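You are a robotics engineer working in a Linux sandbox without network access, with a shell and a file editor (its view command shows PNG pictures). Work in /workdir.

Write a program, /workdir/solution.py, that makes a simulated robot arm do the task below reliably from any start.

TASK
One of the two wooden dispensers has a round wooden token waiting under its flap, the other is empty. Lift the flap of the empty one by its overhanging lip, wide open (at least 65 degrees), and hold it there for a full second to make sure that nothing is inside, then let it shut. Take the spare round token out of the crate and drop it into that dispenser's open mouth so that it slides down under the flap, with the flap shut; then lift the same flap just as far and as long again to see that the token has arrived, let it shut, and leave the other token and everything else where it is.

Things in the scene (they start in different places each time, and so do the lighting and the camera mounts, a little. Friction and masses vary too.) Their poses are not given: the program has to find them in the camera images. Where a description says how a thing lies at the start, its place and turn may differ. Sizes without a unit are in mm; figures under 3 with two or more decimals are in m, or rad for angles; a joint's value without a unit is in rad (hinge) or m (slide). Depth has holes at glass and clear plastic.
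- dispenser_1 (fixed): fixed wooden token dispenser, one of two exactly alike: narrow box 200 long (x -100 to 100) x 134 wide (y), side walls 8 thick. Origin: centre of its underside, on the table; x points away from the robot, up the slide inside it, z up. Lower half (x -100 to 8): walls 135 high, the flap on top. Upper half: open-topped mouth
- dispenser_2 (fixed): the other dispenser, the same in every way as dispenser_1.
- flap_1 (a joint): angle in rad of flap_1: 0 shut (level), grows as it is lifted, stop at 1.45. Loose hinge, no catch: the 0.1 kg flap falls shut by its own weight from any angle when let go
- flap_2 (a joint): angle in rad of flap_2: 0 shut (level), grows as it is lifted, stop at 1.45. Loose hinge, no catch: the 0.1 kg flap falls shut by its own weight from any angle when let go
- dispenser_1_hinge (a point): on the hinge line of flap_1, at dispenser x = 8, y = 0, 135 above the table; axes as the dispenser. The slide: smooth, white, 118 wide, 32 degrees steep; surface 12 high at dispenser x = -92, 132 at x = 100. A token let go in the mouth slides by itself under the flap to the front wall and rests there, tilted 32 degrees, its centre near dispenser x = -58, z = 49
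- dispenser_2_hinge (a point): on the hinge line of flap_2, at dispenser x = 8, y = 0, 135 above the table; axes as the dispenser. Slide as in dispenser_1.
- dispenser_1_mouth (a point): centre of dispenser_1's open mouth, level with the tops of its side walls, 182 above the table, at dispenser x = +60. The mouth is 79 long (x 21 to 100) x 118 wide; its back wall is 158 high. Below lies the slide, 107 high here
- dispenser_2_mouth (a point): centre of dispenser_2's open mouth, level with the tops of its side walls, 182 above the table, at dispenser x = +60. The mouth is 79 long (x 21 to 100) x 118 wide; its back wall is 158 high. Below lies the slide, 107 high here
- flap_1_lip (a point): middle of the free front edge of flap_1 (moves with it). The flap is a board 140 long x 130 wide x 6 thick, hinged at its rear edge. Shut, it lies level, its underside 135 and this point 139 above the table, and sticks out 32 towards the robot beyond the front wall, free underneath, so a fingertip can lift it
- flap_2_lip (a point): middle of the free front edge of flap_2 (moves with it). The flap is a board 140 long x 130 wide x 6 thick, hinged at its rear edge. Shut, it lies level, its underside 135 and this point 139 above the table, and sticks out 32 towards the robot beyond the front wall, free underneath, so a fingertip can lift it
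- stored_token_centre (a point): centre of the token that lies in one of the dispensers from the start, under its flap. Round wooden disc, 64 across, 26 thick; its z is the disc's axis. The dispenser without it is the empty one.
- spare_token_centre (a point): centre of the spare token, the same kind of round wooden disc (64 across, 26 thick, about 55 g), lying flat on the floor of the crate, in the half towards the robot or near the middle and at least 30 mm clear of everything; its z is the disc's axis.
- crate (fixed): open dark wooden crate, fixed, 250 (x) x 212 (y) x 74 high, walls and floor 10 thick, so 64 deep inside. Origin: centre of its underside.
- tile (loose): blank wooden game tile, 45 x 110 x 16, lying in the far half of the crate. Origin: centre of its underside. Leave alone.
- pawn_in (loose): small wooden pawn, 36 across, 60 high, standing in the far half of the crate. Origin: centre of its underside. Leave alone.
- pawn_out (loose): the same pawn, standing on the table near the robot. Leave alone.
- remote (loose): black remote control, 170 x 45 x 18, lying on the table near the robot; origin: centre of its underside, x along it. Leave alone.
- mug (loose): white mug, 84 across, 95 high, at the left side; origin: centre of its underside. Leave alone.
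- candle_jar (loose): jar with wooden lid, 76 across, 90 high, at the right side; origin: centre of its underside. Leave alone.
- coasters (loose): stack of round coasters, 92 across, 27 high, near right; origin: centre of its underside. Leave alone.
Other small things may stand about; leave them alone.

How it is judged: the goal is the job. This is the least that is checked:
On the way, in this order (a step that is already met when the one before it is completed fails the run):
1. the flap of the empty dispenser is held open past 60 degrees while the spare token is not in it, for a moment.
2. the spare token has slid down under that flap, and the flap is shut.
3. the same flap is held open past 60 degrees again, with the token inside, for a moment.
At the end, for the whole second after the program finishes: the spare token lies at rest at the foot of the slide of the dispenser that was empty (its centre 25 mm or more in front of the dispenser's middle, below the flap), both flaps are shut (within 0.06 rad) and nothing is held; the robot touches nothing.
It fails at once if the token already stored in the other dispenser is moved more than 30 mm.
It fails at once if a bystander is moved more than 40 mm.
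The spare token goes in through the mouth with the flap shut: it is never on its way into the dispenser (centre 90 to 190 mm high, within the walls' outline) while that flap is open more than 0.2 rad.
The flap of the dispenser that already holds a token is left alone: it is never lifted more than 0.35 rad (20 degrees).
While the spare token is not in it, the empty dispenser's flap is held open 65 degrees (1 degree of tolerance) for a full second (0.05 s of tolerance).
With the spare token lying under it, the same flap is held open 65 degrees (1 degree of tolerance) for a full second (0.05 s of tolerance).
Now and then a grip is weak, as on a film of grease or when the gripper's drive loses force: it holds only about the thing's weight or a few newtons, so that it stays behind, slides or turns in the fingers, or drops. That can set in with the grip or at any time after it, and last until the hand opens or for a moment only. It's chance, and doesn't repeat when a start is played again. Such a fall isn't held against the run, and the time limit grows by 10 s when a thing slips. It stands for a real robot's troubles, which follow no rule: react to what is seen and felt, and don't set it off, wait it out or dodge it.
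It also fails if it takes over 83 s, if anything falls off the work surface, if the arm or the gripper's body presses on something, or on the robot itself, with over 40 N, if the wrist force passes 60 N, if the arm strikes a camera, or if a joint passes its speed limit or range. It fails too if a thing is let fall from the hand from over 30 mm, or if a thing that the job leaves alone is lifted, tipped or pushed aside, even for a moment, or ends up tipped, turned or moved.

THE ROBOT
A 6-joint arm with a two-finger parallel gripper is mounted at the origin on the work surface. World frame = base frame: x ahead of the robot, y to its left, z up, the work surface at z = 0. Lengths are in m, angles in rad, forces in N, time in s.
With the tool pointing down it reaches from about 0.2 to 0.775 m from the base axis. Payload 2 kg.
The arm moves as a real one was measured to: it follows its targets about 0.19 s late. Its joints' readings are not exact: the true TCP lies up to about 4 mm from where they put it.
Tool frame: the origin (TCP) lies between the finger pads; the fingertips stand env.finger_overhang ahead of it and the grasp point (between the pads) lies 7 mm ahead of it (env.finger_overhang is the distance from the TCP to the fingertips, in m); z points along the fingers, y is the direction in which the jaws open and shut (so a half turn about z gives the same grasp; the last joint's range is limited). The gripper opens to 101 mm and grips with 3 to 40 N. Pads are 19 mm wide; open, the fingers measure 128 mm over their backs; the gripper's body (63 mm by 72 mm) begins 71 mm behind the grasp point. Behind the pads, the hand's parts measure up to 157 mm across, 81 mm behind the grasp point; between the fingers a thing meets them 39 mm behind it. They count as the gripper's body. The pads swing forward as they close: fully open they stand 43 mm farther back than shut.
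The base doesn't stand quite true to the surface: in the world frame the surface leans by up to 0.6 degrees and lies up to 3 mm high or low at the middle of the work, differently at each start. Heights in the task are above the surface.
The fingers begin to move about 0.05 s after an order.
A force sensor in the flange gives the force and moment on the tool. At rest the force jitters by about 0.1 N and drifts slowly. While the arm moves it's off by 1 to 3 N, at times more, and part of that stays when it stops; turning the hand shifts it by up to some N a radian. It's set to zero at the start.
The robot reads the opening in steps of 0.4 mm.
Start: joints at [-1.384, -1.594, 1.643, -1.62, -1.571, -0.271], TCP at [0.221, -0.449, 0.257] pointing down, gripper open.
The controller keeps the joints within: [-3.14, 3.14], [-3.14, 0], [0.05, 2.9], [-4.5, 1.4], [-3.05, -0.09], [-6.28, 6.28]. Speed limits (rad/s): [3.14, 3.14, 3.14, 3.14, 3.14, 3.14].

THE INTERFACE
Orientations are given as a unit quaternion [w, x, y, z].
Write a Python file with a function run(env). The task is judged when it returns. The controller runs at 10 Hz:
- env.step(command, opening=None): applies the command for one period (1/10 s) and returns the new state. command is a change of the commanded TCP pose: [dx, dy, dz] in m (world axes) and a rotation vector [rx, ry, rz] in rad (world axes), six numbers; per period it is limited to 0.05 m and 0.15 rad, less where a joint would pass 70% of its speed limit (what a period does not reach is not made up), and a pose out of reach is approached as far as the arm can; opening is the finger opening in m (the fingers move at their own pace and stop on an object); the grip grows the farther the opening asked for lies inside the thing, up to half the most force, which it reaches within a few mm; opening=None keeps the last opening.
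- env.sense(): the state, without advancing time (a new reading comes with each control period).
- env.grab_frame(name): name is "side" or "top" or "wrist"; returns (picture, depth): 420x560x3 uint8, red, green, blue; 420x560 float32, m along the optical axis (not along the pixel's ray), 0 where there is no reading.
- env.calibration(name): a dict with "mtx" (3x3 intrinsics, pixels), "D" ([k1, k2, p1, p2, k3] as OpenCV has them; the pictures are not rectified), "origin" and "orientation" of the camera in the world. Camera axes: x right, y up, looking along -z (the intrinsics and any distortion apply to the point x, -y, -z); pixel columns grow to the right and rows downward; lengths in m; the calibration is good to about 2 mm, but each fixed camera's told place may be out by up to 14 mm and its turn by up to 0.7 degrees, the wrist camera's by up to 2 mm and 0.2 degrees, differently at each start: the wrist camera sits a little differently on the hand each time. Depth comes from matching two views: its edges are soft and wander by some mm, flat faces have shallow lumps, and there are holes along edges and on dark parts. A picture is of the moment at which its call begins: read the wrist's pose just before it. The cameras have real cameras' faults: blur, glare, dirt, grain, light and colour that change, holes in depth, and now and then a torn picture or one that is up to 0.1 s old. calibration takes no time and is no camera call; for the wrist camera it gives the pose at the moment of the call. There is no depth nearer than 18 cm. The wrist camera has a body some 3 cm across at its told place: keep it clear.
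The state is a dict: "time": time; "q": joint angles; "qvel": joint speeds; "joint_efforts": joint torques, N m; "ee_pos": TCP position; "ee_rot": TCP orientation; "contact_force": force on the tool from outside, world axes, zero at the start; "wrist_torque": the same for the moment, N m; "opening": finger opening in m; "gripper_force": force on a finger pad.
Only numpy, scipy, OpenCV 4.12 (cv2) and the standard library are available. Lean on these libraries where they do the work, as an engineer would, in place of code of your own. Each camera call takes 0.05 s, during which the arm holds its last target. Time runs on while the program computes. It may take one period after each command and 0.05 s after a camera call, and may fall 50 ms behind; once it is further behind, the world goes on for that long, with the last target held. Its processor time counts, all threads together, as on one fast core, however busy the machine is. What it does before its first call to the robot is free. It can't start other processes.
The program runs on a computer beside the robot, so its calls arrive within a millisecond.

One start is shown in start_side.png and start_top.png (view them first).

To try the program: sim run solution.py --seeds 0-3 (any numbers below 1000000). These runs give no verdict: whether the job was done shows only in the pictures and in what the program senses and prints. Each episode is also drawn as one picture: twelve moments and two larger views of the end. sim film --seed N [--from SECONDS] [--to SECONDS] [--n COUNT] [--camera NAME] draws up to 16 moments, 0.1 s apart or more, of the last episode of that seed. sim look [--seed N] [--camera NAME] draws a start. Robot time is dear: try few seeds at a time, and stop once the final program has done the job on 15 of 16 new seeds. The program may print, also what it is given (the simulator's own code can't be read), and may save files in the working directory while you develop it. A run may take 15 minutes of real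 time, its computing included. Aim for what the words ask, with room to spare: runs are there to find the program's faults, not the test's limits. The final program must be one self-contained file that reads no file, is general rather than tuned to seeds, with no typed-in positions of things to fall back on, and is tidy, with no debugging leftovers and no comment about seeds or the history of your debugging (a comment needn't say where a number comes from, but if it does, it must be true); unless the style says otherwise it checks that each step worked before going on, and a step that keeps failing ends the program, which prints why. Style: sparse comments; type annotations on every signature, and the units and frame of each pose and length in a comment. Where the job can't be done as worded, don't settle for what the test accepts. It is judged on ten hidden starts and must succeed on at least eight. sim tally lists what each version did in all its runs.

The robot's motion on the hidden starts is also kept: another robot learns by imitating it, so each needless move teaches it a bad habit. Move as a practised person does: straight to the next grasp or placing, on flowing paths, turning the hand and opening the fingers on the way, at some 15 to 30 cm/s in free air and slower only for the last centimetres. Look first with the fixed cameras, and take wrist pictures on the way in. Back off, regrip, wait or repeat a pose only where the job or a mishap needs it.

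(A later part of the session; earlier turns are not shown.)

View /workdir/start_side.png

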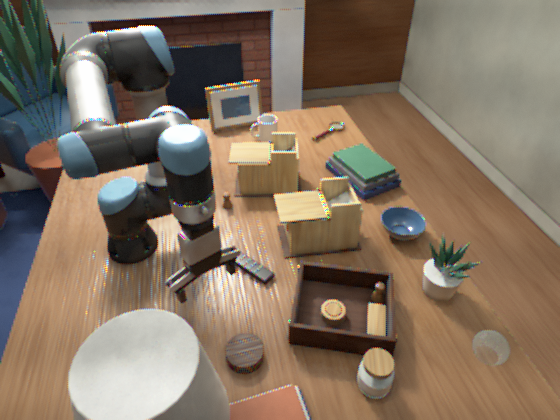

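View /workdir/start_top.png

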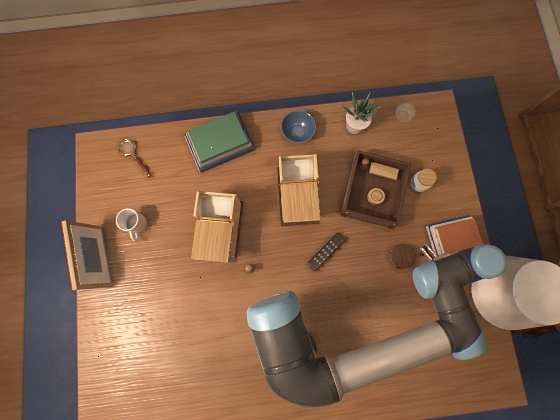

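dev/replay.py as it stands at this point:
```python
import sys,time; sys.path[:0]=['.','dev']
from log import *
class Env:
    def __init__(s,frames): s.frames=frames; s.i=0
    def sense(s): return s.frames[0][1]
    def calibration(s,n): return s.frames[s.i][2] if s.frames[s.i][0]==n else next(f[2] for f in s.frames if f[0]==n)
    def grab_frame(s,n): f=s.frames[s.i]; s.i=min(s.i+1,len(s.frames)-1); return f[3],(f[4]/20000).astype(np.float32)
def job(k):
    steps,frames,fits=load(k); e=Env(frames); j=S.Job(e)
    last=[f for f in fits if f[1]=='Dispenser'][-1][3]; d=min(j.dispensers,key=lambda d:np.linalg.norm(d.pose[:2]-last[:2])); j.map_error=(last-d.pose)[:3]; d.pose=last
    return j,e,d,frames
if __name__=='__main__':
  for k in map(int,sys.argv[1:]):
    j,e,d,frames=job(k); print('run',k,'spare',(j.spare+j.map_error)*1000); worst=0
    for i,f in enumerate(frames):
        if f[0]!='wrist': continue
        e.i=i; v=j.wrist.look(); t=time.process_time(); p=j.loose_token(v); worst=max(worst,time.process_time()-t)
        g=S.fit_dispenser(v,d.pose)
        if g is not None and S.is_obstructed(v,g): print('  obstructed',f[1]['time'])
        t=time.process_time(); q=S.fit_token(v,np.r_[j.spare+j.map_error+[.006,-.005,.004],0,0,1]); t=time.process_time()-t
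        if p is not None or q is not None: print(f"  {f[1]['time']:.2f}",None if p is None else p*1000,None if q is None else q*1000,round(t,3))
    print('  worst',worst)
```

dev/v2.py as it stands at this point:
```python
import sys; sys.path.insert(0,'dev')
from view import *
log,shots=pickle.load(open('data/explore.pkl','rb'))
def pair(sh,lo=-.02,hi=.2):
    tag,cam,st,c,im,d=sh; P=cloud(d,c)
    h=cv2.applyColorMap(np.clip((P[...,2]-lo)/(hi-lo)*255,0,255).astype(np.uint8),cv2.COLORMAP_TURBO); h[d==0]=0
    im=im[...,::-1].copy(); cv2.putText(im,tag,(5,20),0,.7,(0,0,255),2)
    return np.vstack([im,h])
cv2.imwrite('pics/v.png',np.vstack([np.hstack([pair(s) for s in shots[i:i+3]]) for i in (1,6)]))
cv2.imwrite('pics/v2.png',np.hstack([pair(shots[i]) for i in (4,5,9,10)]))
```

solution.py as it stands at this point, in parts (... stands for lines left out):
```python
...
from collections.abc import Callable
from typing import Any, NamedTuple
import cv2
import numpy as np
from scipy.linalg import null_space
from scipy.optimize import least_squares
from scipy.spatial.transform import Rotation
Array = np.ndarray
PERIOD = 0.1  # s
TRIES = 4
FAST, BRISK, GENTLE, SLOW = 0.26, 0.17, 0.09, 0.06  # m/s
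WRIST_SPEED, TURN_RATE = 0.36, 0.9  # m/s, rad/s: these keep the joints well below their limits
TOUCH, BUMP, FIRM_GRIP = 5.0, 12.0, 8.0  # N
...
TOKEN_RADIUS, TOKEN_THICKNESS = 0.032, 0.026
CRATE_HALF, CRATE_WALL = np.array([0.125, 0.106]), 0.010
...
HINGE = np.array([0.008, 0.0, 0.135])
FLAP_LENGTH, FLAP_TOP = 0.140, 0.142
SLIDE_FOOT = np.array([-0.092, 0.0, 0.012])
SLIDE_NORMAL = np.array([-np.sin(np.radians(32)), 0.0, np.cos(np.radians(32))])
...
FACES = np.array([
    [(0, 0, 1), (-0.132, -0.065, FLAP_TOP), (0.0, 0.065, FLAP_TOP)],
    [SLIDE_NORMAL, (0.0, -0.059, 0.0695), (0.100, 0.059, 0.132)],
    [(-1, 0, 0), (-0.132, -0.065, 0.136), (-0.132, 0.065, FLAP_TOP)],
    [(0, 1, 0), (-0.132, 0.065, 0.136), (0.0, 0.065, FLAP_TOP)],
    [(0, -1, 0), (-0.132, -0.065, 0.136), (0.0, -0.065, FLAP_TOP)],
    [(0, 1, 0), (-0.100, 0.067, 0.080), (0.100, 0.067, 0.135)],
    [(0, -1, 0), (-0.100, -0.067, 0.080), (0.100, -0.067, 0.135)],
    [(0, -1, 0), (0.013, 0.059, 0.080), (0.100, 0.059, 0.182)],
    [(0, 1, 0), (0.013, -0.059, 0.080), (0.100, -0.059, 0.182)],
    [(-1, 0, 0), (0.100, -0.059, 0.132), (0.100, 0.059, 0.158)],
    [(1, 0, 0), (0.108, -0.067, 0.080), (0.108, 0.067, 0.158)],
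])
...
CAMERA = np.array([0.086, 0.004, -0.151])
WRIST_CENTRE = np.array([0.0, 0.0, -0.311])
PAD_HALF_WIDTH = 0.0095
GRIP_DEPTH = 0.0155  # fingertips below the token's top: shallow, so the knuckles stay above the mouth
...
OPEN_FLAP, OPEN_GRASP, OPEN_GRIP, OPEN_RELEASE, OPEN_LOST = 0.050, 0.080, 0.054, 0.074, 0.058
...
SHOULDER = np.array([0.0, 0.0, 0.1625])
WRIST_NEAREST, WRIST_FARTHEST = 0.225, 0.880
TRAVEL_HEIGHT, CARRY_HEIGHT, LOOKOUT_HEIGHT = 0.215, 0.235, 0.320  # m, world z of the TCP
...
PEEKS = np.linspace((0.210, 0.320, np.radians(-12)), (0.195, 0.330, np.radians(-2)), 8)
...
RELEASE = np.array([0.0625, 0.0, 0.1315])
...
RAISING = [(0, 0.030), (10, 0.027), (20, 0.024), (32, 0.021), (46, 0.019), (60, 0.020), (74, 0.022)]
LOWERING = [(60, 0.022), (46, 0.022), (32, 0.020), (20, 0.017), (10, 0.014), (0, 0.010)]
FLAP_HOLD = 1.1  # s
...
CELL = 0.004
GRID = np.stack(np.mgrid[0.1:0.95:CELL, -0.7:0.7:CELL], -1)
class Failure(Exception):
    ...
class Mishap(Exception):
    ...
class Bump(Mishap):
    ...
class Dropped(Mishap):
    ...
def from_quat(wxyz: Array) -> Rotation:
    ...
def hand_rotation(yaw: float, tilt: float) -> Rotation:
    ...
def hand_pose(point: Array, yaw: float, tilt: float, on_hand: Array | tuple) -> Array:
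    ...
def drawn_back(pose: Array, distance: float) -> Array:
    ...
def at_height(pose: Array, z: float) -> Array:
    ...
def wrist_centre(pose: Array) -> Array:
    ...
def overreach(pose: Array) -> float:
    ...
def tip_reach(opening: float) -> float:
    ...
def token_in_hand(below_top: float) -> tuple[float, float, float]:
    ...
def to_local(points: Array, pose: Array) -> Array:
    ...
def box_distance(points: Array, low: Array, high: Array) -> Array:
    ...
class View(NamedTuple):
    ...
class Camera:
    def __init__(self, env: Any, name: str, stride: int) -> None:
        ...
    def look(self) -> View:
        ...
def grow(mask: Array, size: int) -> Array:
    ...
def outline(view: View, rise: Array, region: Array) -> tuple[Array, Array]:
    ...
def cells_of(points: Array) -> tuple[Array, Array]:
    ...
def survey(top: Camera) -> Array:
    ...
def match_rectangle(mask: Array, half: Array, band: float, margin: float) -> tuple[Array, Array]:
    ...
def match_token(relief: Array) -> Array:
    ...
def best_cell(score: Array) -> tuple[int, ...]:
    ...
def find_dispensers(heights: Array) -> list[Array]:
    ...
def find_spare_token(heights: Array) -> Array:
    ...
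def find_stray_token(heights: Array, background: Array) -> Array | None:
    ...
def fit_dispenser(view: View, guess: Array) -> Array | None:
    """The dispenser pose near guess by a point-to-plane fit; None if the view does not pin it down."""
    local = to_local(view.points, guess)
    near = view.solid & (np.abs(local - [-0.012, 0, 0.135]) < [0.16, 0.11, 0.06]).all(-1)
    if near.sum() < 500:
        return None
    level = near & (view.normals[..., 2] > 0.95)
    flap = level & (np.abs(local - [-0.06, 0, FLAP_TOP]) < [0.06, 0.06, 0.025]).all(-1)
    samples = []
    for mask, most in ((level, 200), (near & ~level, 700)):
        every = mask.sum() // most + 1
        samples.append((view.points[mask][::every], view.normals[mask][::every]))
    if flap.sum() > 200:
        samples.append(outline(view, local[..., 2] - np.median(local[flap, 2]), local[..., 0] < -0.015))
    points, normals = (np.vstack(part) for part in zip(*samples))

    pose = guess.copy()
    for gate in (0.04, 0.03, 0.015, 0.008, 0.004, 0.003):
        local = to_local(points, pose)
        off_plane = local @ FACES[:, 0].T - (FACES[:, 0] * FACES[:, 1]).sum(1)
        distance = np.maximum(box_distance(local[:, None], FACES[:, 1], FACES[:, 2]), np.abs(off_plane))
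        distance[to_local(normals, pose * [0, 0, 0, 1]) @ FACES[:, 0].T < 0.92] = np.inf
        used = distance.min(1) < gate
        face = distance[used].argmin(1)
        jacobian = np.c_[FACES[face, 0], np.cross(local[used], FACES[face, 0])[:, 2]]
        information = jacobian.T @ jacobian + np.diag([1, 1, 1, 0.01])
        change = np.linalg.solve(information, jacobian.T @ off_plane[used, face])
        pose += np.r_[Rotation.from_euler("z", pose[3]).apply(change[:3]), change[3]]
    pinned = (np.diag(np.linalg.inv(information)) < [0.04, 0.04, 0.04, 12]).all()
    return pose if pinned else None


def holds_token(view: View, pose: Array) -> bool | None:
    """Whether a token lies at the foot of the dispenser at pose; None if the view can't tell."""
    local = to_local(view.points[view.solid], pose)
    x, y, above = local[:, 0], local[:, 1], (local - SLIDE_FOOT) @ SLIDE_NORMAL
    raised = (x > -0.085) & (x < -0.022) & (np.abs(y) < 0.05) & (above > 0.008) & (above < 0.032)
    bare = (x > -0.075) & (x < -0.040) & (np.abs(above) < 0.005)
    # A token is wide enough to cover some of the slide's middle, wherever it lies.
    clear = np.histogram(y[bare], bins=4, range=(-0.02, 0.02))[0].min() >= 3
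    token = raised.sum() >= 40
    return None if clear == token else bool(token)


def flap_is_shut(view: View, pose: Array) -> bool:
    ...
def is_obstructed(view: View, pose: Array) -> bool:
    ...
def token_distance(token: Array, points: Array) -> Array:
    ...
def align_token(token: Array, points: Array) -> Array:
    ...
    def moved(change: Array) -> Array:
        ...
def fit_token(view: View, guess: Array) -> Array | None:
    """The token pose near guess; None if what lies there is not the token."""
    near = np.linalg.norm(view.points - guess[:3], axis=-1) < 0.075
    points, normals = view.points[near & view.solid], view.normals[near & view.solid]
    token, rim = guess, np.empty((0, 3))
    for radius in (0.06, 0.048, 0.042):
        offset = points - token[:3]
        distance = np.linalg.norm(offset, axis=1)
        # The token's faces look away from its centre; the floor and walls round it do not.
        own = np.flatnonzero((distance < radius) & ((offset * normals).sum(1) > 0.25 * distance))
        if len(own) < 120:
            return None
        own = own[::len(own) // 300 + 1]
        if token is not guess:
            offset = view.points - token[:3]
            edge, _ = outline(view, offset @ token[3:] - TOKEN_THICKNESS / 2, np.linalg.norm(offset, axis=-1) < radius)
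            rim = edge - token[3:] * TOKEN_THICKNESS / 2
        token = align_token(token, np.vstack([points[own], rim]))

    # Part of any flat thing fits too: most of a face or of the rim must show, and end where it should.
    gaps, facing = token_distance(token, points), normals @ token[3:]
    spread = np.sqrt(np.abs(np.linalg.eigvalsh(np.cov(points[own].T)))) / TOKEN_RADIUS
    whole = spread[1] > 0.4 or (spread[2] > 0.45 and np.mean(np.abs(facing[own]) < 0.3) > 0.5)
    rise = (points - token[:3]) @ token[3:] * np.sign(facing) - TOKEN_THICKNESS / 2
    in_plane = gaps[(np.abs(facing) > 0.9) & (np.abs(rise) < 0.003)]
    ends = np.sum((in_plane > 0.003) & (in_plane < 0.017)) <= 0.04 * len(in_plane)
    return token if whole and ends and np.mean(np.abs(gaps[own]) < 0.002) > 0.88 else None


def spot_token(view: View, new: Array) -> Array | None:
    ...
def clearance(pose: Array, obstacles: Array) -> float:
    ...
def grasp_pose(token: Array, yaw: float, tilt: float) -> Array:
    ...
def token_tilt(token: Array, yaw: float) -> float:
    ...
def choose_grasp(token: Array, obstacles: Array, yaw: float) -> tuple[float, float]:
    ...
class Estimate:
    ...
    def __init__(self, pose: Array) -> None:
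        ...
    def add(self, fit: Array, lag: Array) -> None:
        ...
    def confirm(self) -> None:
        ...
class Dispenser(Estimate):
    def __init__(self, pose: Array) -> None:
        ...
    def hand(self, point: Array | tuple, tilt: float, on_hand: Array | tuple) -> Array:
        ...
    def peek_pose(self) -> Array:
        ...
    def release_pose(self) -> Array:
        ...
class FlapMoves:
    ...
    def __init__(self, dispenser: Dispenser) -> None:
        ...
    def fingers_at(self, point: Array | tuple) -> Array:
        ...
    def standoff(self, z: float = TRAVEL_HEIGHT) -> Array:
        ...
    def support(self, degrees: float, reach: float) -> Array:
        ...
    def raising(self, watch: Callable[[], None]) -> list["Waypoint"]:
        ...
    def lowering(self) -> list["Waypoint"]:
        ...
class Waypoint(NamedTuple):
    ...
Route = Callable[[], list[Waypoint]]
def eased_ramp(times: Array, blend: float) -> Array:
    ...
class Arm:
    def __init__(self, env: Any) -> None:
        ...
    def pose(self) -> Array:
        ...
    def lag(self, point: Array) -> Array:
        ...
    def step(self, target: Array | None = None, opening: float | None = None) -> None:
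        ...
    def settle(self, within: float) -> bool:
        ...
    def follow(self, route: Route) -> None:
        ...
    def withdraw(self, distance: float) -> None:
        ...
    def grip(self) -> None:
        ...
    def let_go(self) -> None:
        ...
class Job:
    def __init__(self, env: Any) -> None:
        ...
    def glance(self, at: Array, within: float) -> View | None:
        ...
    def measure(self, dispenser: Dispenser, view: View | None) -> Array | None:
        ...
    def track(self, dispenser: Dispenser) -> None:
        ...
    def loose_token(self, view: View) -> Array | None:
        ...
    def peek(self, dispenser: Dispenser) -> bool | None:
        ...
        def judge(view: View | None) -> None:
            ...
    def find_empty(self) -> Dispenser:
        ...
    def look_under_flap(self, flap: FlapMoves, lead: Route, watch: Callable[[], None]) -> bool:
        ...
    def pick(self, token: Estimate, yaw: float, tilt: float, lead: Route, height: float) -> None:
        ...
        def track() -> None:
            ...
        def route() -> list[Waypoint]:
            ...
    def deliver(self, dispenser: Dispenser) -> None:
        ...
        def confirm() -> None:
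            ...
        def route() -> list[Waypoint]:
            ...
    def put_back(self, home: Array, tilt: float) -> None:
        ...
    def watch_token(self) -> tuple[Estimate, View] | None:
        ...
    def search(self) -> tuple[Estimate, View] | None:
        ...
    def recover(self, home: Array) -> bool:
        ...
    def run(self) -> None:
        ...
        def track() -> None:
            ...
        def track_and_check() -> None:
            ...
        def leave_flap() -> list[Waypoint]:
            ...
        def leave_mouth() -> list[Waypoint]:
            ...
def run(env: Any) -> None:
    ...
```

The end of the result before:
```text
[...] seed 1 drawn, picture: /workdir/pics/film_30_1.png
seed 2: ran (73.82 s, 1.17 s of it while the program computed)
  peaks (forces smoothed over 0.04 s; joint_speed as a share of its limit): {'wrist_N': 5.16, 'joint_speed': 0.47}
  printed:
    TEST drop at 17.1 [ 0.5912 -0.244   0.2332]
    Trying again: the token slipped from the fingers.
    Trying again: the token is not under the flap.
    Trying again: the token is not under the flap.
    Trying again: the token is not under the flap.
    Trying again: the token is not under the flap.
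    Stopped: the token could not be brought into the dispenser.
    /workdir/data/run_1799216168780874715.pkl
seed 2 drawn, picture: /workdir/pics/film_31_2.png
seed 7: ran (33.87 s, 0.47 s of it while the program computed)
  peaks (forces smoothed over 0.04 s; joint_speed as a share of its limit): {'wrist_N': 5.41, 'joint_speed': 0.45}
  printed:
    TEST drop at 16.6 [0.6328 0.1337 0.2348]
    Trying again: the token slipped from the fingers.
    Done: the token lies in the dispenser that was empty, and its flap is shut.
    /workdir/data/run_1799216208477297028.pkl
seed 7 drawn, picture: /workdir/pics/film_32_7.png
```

```bash
cd /workdir; sim film --seed 1 --from 18 --to 22.1 --n 16 --camera wrist; sim film --seed 2 --from 17 --to 23 --n 16 --camera wrist; sim film --seed 3 --from 17.3 --to 23.3 --n 16 --camera wrist
```

View /workdir/pics/part_4_1.png

View /workdir/pics/part_5_2.png

View /workdir/pics/part_6_3.png

```text
picture: /workdir/pics/part_4_1.png
picture: /workdir/pics/part_5_2.png
picture: /workdir/pics/part_6_3.png
```

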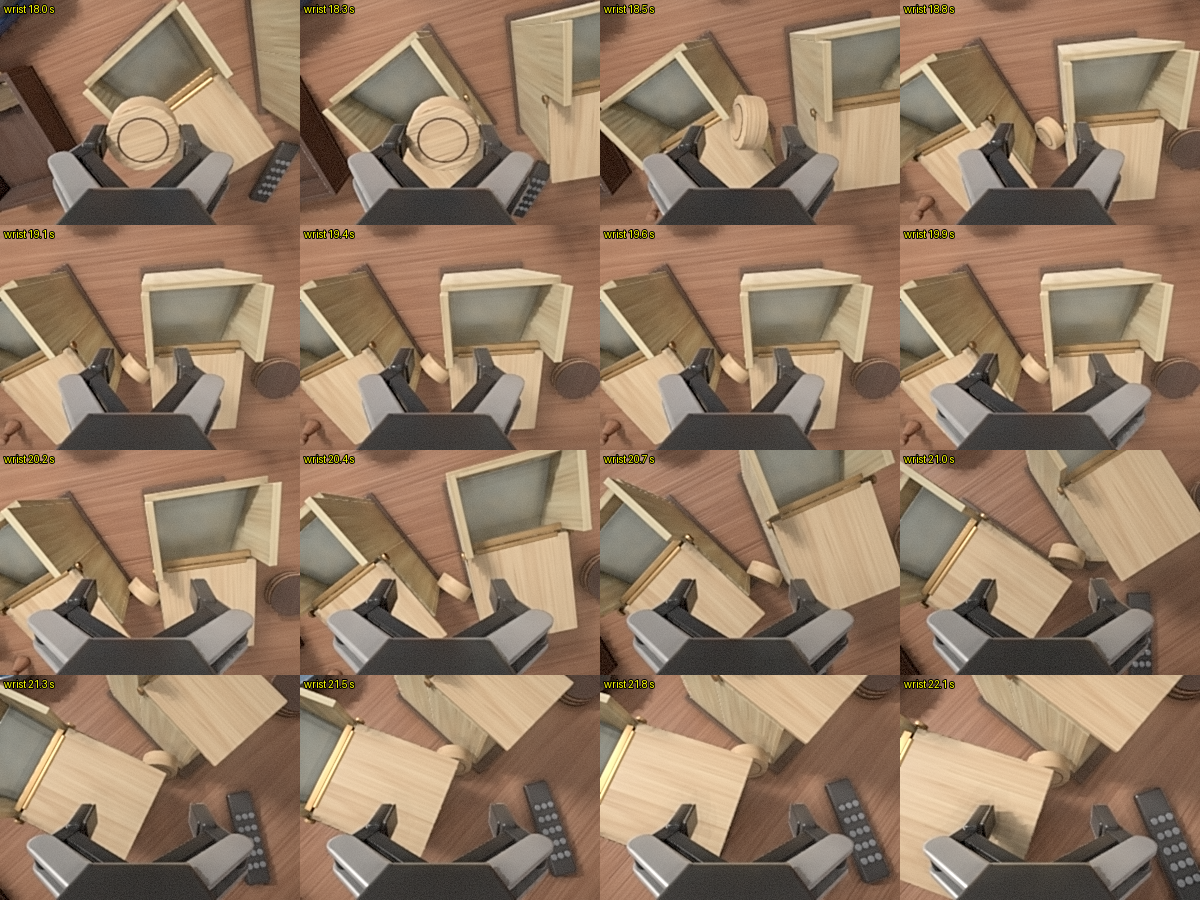

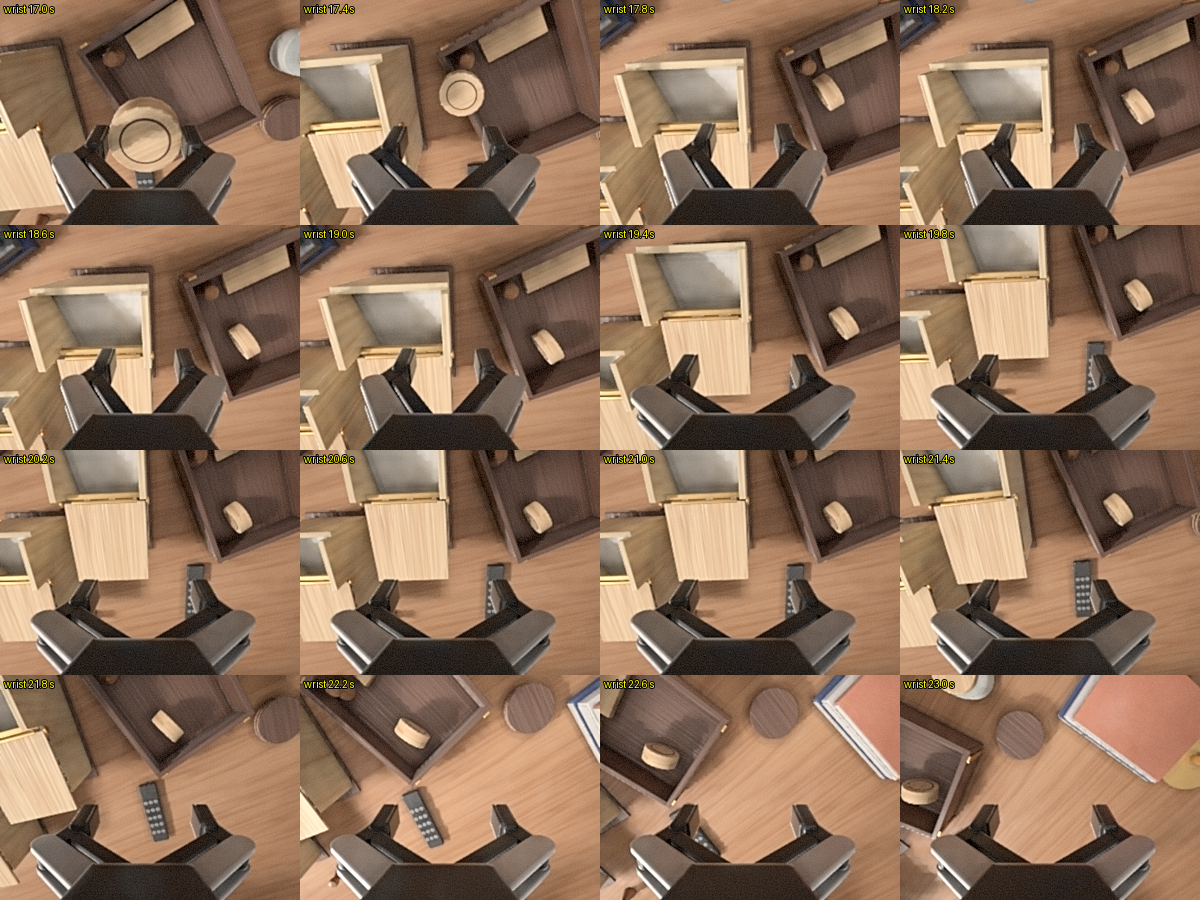

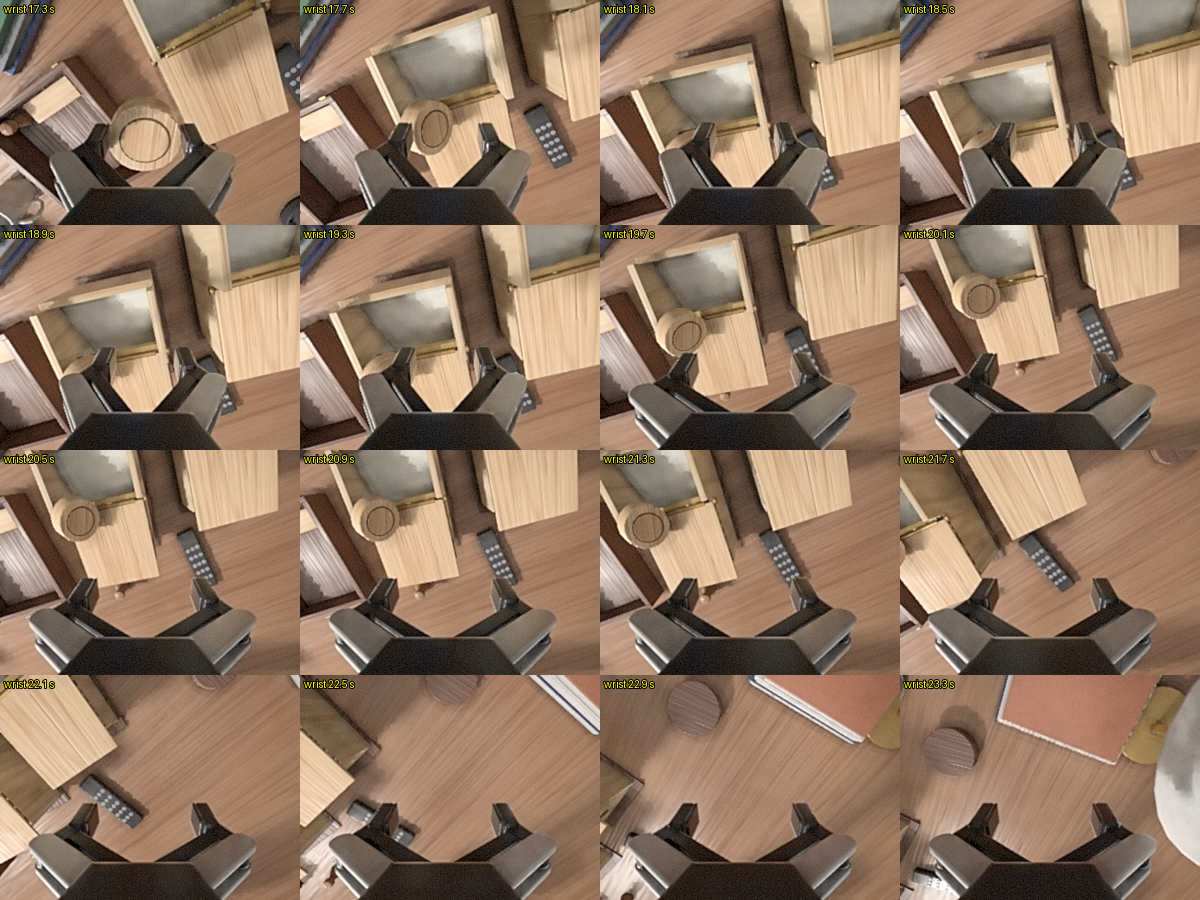

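```bash
cd /workdir; ls data/run_*; cat > dev/dbg.py <<'E'
import sys; sys.path[:0]=['.','dev']
from replay import *
import cv2, inspect
src=inspect.getsource(S.fit_token).replace("    return token if whole","    print('      fit',token*1000,'n',len(own),'spread',np.round(spread*100),'rim',round(np.mean(np.abs(facing[own]) < 0.3),2),'ends',np.sum((in_plane > 0.003) & (in_plane < 0.017)),len(in_plane),'inl',round(np.mean(np.abs(gaps[own]) < 0.002),2))\n    return token if whole").replace("            return None","            print('      few',len(own)); return None")
exec(src,S.__dict__)
k=int(sys.argv[1]); a,b=map(float,sys.argv[2:4]); j,e,d,frames=job(k); ims=[]
for i,f in enumerate(frames):
    if f[0]!='wrist' or not a<f[1]['time']<b: continue
    e.i=i; v=j.wrist.look(); print(round(f[1]['time'],2)); p=j.loose_token(v); print('   ->',None if p is None else p*1000)
    m=v.points-j.map_error; new=(m[...,2]>j.background[S.cells_of(m)]+.01)&v.solid&(v.normals[...,2]>.5)
    im=f[3][...,::-1].copy(); im[new]=(0,0,255); im[~v.solid]//=3; ims.append(cv2.resize(im,None,fx=2,fy=2,interpolation=0))
cv2.imwrite(f'pics/v{k}.png',np.hstack(ims[::max(1,len(ims)//3)][:3]))
E
python3 dev/dbg.py 1 18 21.2;  python3 dev/dbg.py 2 18.3 25; python3 -c "
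import cv2,numpy as np; cv2.imwrite('pics/v.png',np.vstack([cv2.imread('pics/v1.png'),cv2.imread('pics/v2.png')]))"
```

View /workdir/pics/v.png

```text
data/run_1799215962315174331.pkl
data/run_1799216041894683638.pkl
data/run_1799216168780874715.pkl
data/run_1799216208477297028.pkl
18.18
      fit [ 645.  -180.1  177.5   43.7  333.8  941.6] n 259 spread [ 5. 36. 47.] rim 0.03 ends 0 180 inl 0.55
      fit [ 648.  -167.4  153.4 -147.4 -989.1   -2. ] n 245 spread [10. 53. 64.] rim 0.16 ends 205 1175 inl 0.79
      fit [ 647.6 -167.3  153.4 -144.2 -989.6   -0.7] n 247 spread [10. 54. 65.] rim 0.16 ends 208 1175 inl 0.77
      few 113
      fit [646.3  57.8 157.7 194.8 980.8  -6.3] n 273 spread [ 3. 54. 61.] rim 0.07 ends 254 1387 inl 0.79
      few 105
      fit [635.8 -52.6 170.8 -38.4 -21.  999. ] n 223 spread [17. 32. 80.] rim 0.3 ends 24 115 inl 0.73
      fit [ 634.2  -61.4  169.5 -214.1 -956.3 -199.4] n 221 spread [17. 31. 78.] rim 0.72 ends 4 19 inl 0.76
      fit [636.  -54.9 170.8 -39.2 -21.  999. ] n 241 spread [17. 33. 78.] rim 0.28 ends 20 115 inl 0.8
   -> None
18.46
      fit [ 652.7 -168.1  172.4  137.4  990.4   15.8] n 253 spread [ 4. 39. 49.] rim 0.12 ends 177 1172 inl 0.91
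      fit [ 647.7 -167.4  153.7 -147.2 -989.1   -0.9] n 241 spread [12. 54. 64.] rim 0.2 ends 230 1168 inl 0.75
      fit [ 645.2 -167.6  159.3 -148.5 -986.2  -73.6] n 255 spread [15. 38. 59.] rim 0.42 ends 219 1087 inl 0.69
      few 100
      fit [646.1  57.9 158.8 201.8 979.4  -6. ] n 268 spread [ 4. 55. 59.] rim 0.08 ends 254 1374 inl 0.8
      fit [ 651.2   25.2  166.7  182.5  912.2 -366.9] n 190 spread [15. 31. 82.] rim 0.49 ends 0 0 inl 0.71
      fit [637.  -52.2 170.9 -43.4 -22.7 998.8] n 184 spread [17. 29. 74.] rim 0.33 ends 19 111 inl 0.8
      fit [ 633.8  -63.1  169.9 -199.5 -974.7 -100.9] n 216 spread [17. 28. 75.] rim 0.7 ends 0 11 inl 0.8
      fit [635.2 -55.5 165.6  23.2 183.5 982.7] n 227 spread [17. 32. 75.] rim 0.3 ends 20 113 inl 0.74
   -> None
18.77
      fit [ 652.7 -168.   166.8  143.3  989.5   17.3] n 247 spread [ 4. 39. 49.] rim 0.15 ends 180 1167 inl 0.89
      fit [ 648.  -167.4  153.9 -156.  -987.7   -7.4] n 242 spread [11. 55. 64.] rim 0.18 ends 211 1160 inl 0.75
      fit [ 648.3 -167.4  153.7  156.   987.7    6.7] n 300 spread [ 9. 53. 63.] rim 0.19 ends 207 1159 inl 0.79
      few 114
      fit [647.3  57.6 160.4 196.8 980.4 -12.4] n 268 spread [ 3. 53. 61.] rim 0.1 ends 239 1371 inl 0.81
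      few 113
      fit [636.5 -52.5 170.8 -43.3 -24.9 998.8] n 219 spread [18. 31. 75.] rim 0.36 ends 21 113 inl 0.73
      fit [ 633.6  -63.1  168.9 -194.5 -977.4  -83.4] n 234 spread [18. 29. 75.] rim 0.68 ends 2 25 inl 0.78
      fit [637.7 -52.4 168.  407.  506.3 760.3] n 226 spread [18. 35. 77.] rim 0.09 ends 0 0 inl 0.46
   -> None
20.27
   -> None
20.42
   -> None
20.57
   -> None
18.52
      fit [686.   -5.8 169.7  -4.9  53.2 998.6] n 200 spread [ 9. 26. 73.] rim 0.12 ends 34 192 inl 0.78
      fit [681.1  27.  158.6 194.7 980.8 -12.6] n 252 spread [ 4. 53. 64.] rim 0.12 ends 424 1615 inl 0.75
      fit [686.6  -5.  169.  -14.6  20.4 999.7] n 232 spread [13. 26. 75.] rim 0.14 ends 36 196 inl 0.77
      fit [ 545.  -264.2   39.7  359.5 -933.2    2. ] n 204 spread [21. 25. 53.] rim 0.74 ends 5 46 inl 0.97
      fit [ 561.8 -261.3   43.4 -834.1 -281.2 -474.6] n 203 spread [21. 23. 51.] rim 0.17 ends 0 120 inl 0.49
      fit [ 545.3 -264.6   39.6 -390.6  920.5   11.7] n 210 spread [22. 31. 57.] rim 0.76 ends 5 43 inl 0.95
      fit [ 667.5  -89.7  171.5  -51.1 -171.9  983.8] n 252 spread [10. 24. 75.] rim 0.21 ends 23 142 inl 0.72
      fit [ 669.1  -96.5  168.7   22.1   41.2 -998.9] n 263 spread [12. 26. 75.] rim 0.26 ends 19 144 inl 0.83
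      fit [671.9 -87.2 168.1 -16.6   1.8 999.9] n 275 spread [16. 30. 77.] rim 0.32 ends 25 144 inl 0.76
   -> None
20.01
      fit [ 513.5 -276.4   40.1  400.6 -916.3   -1.1] n 177 spread [21. 39. 57.] rim 0.66 ends 9 77 inl 0.96
      fit [ 513.4 -276.2   40.1  394.  -919.1   -0.1] n 178 spread [21. 35. 57.] rim 0.62 ends 9 77 inl 0.96
      fit [ 513.4 -276.4   40.1 -398.5  917.1    0.5] n 177 spread [21. 39. 57.] rim 0.66 ends 9 77 inl 0.95
      few 112
      fit [666.6  29.8 152.4 195.3 980.7  -7.9] n 227 spread [ 3. 57. 62.] rim 0.08 ends 158 859 inl 0.79
      fit [654.7   8.  161.3 184.1 982.7 -22.3] n 139 spread [11. 35. 67.] rim 0.6 ends 0 0 inl 0.67
      fit [565.4 110.4 159.6 125.5 555.1 822.3] n 217 spread [12. 28. 77.] rim 0.35 ends 11 45 inl 0.59
      fit [565.  112.5 151.8 191.4 981.5  -5.8] n 232 spread [15. 56. 67.] rim 0.14 ends 280 1135 inl 0.72
      fit [ 568.2  111.9  151.6 -184.6 -982.8    3.5] n 238 spread [18. 57. 66.] rim 0.17 ends 264 1134 inl 0.77
   -> None
20.27
      fit [ 514.4 -276.4   39.5  378.8 -925.4   13.3] n 188 spread [22. 35. 55.] rim 0.6 ends 8 89 inl 0.97
      fit [ 514.4 -276.3   39.5  380.6 -924.7    3.1] n 189 spread [21. 37. 58.] rim 0.6 ends 9 90 inl 0.97
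      fit [ 514.4 -276.3   39.5  380.7 -924.7    3. ] n 189 spread [21. 37. 58.] rim 0.6 ends 9 90 inl 0.97
      fit [ 658.8    3.   163.3  -55.5 -249.   966.9] n 125 spread [ 7. 30. 64.] rim 0.14 ends 8 96 inl 0.78
      fit [667.1  29.6 153.5 202.5 979.2  -9.5] n 298 spread [ 4. 56. 62.] rim 0.08 ends 151 846 inl 0.8
      fit [659.6  13.5 160.  170.5 942.7 286.7] n 146 spread [10. 32. 68.] rim 0.55 ends 2 46 inl 0.73
   -> None
20.55
      fit [ 514.2 -276.3   39.7  368.6 -929.6    1.6] n 184 spread [22. 38. 55.] rim 0.6 ends 7 85 inl 0.97
      fit [ 514.2 -276.3   39.7  370.2 -929.    -2.9] n 185 spread [22. 37. 56.] rim 0.59 ends 7 85 inl 0.97
      fit [ 514.1 -276.3   39.8 -369.3  929.3    2.4] n 185 spread [22. 37. 56.] rim 0.59 ends 7 85 inl 0.97
      few 119
      fit [665.9  29.8 151.3 191.2 981.5  -3. ] n 294 spread [ 4. 56. 63.] rim 0.08 ends 150 835 inl 0.8
      fit [654.6   7.2 158.5 162.9 986.  -35.7] n 128 spread [16. 32. 76.] rim 0.61 ends 0 0 inl 0.74
   -> None
24.17
   -> None
24.32
   -> None
24.47
   -> None
```

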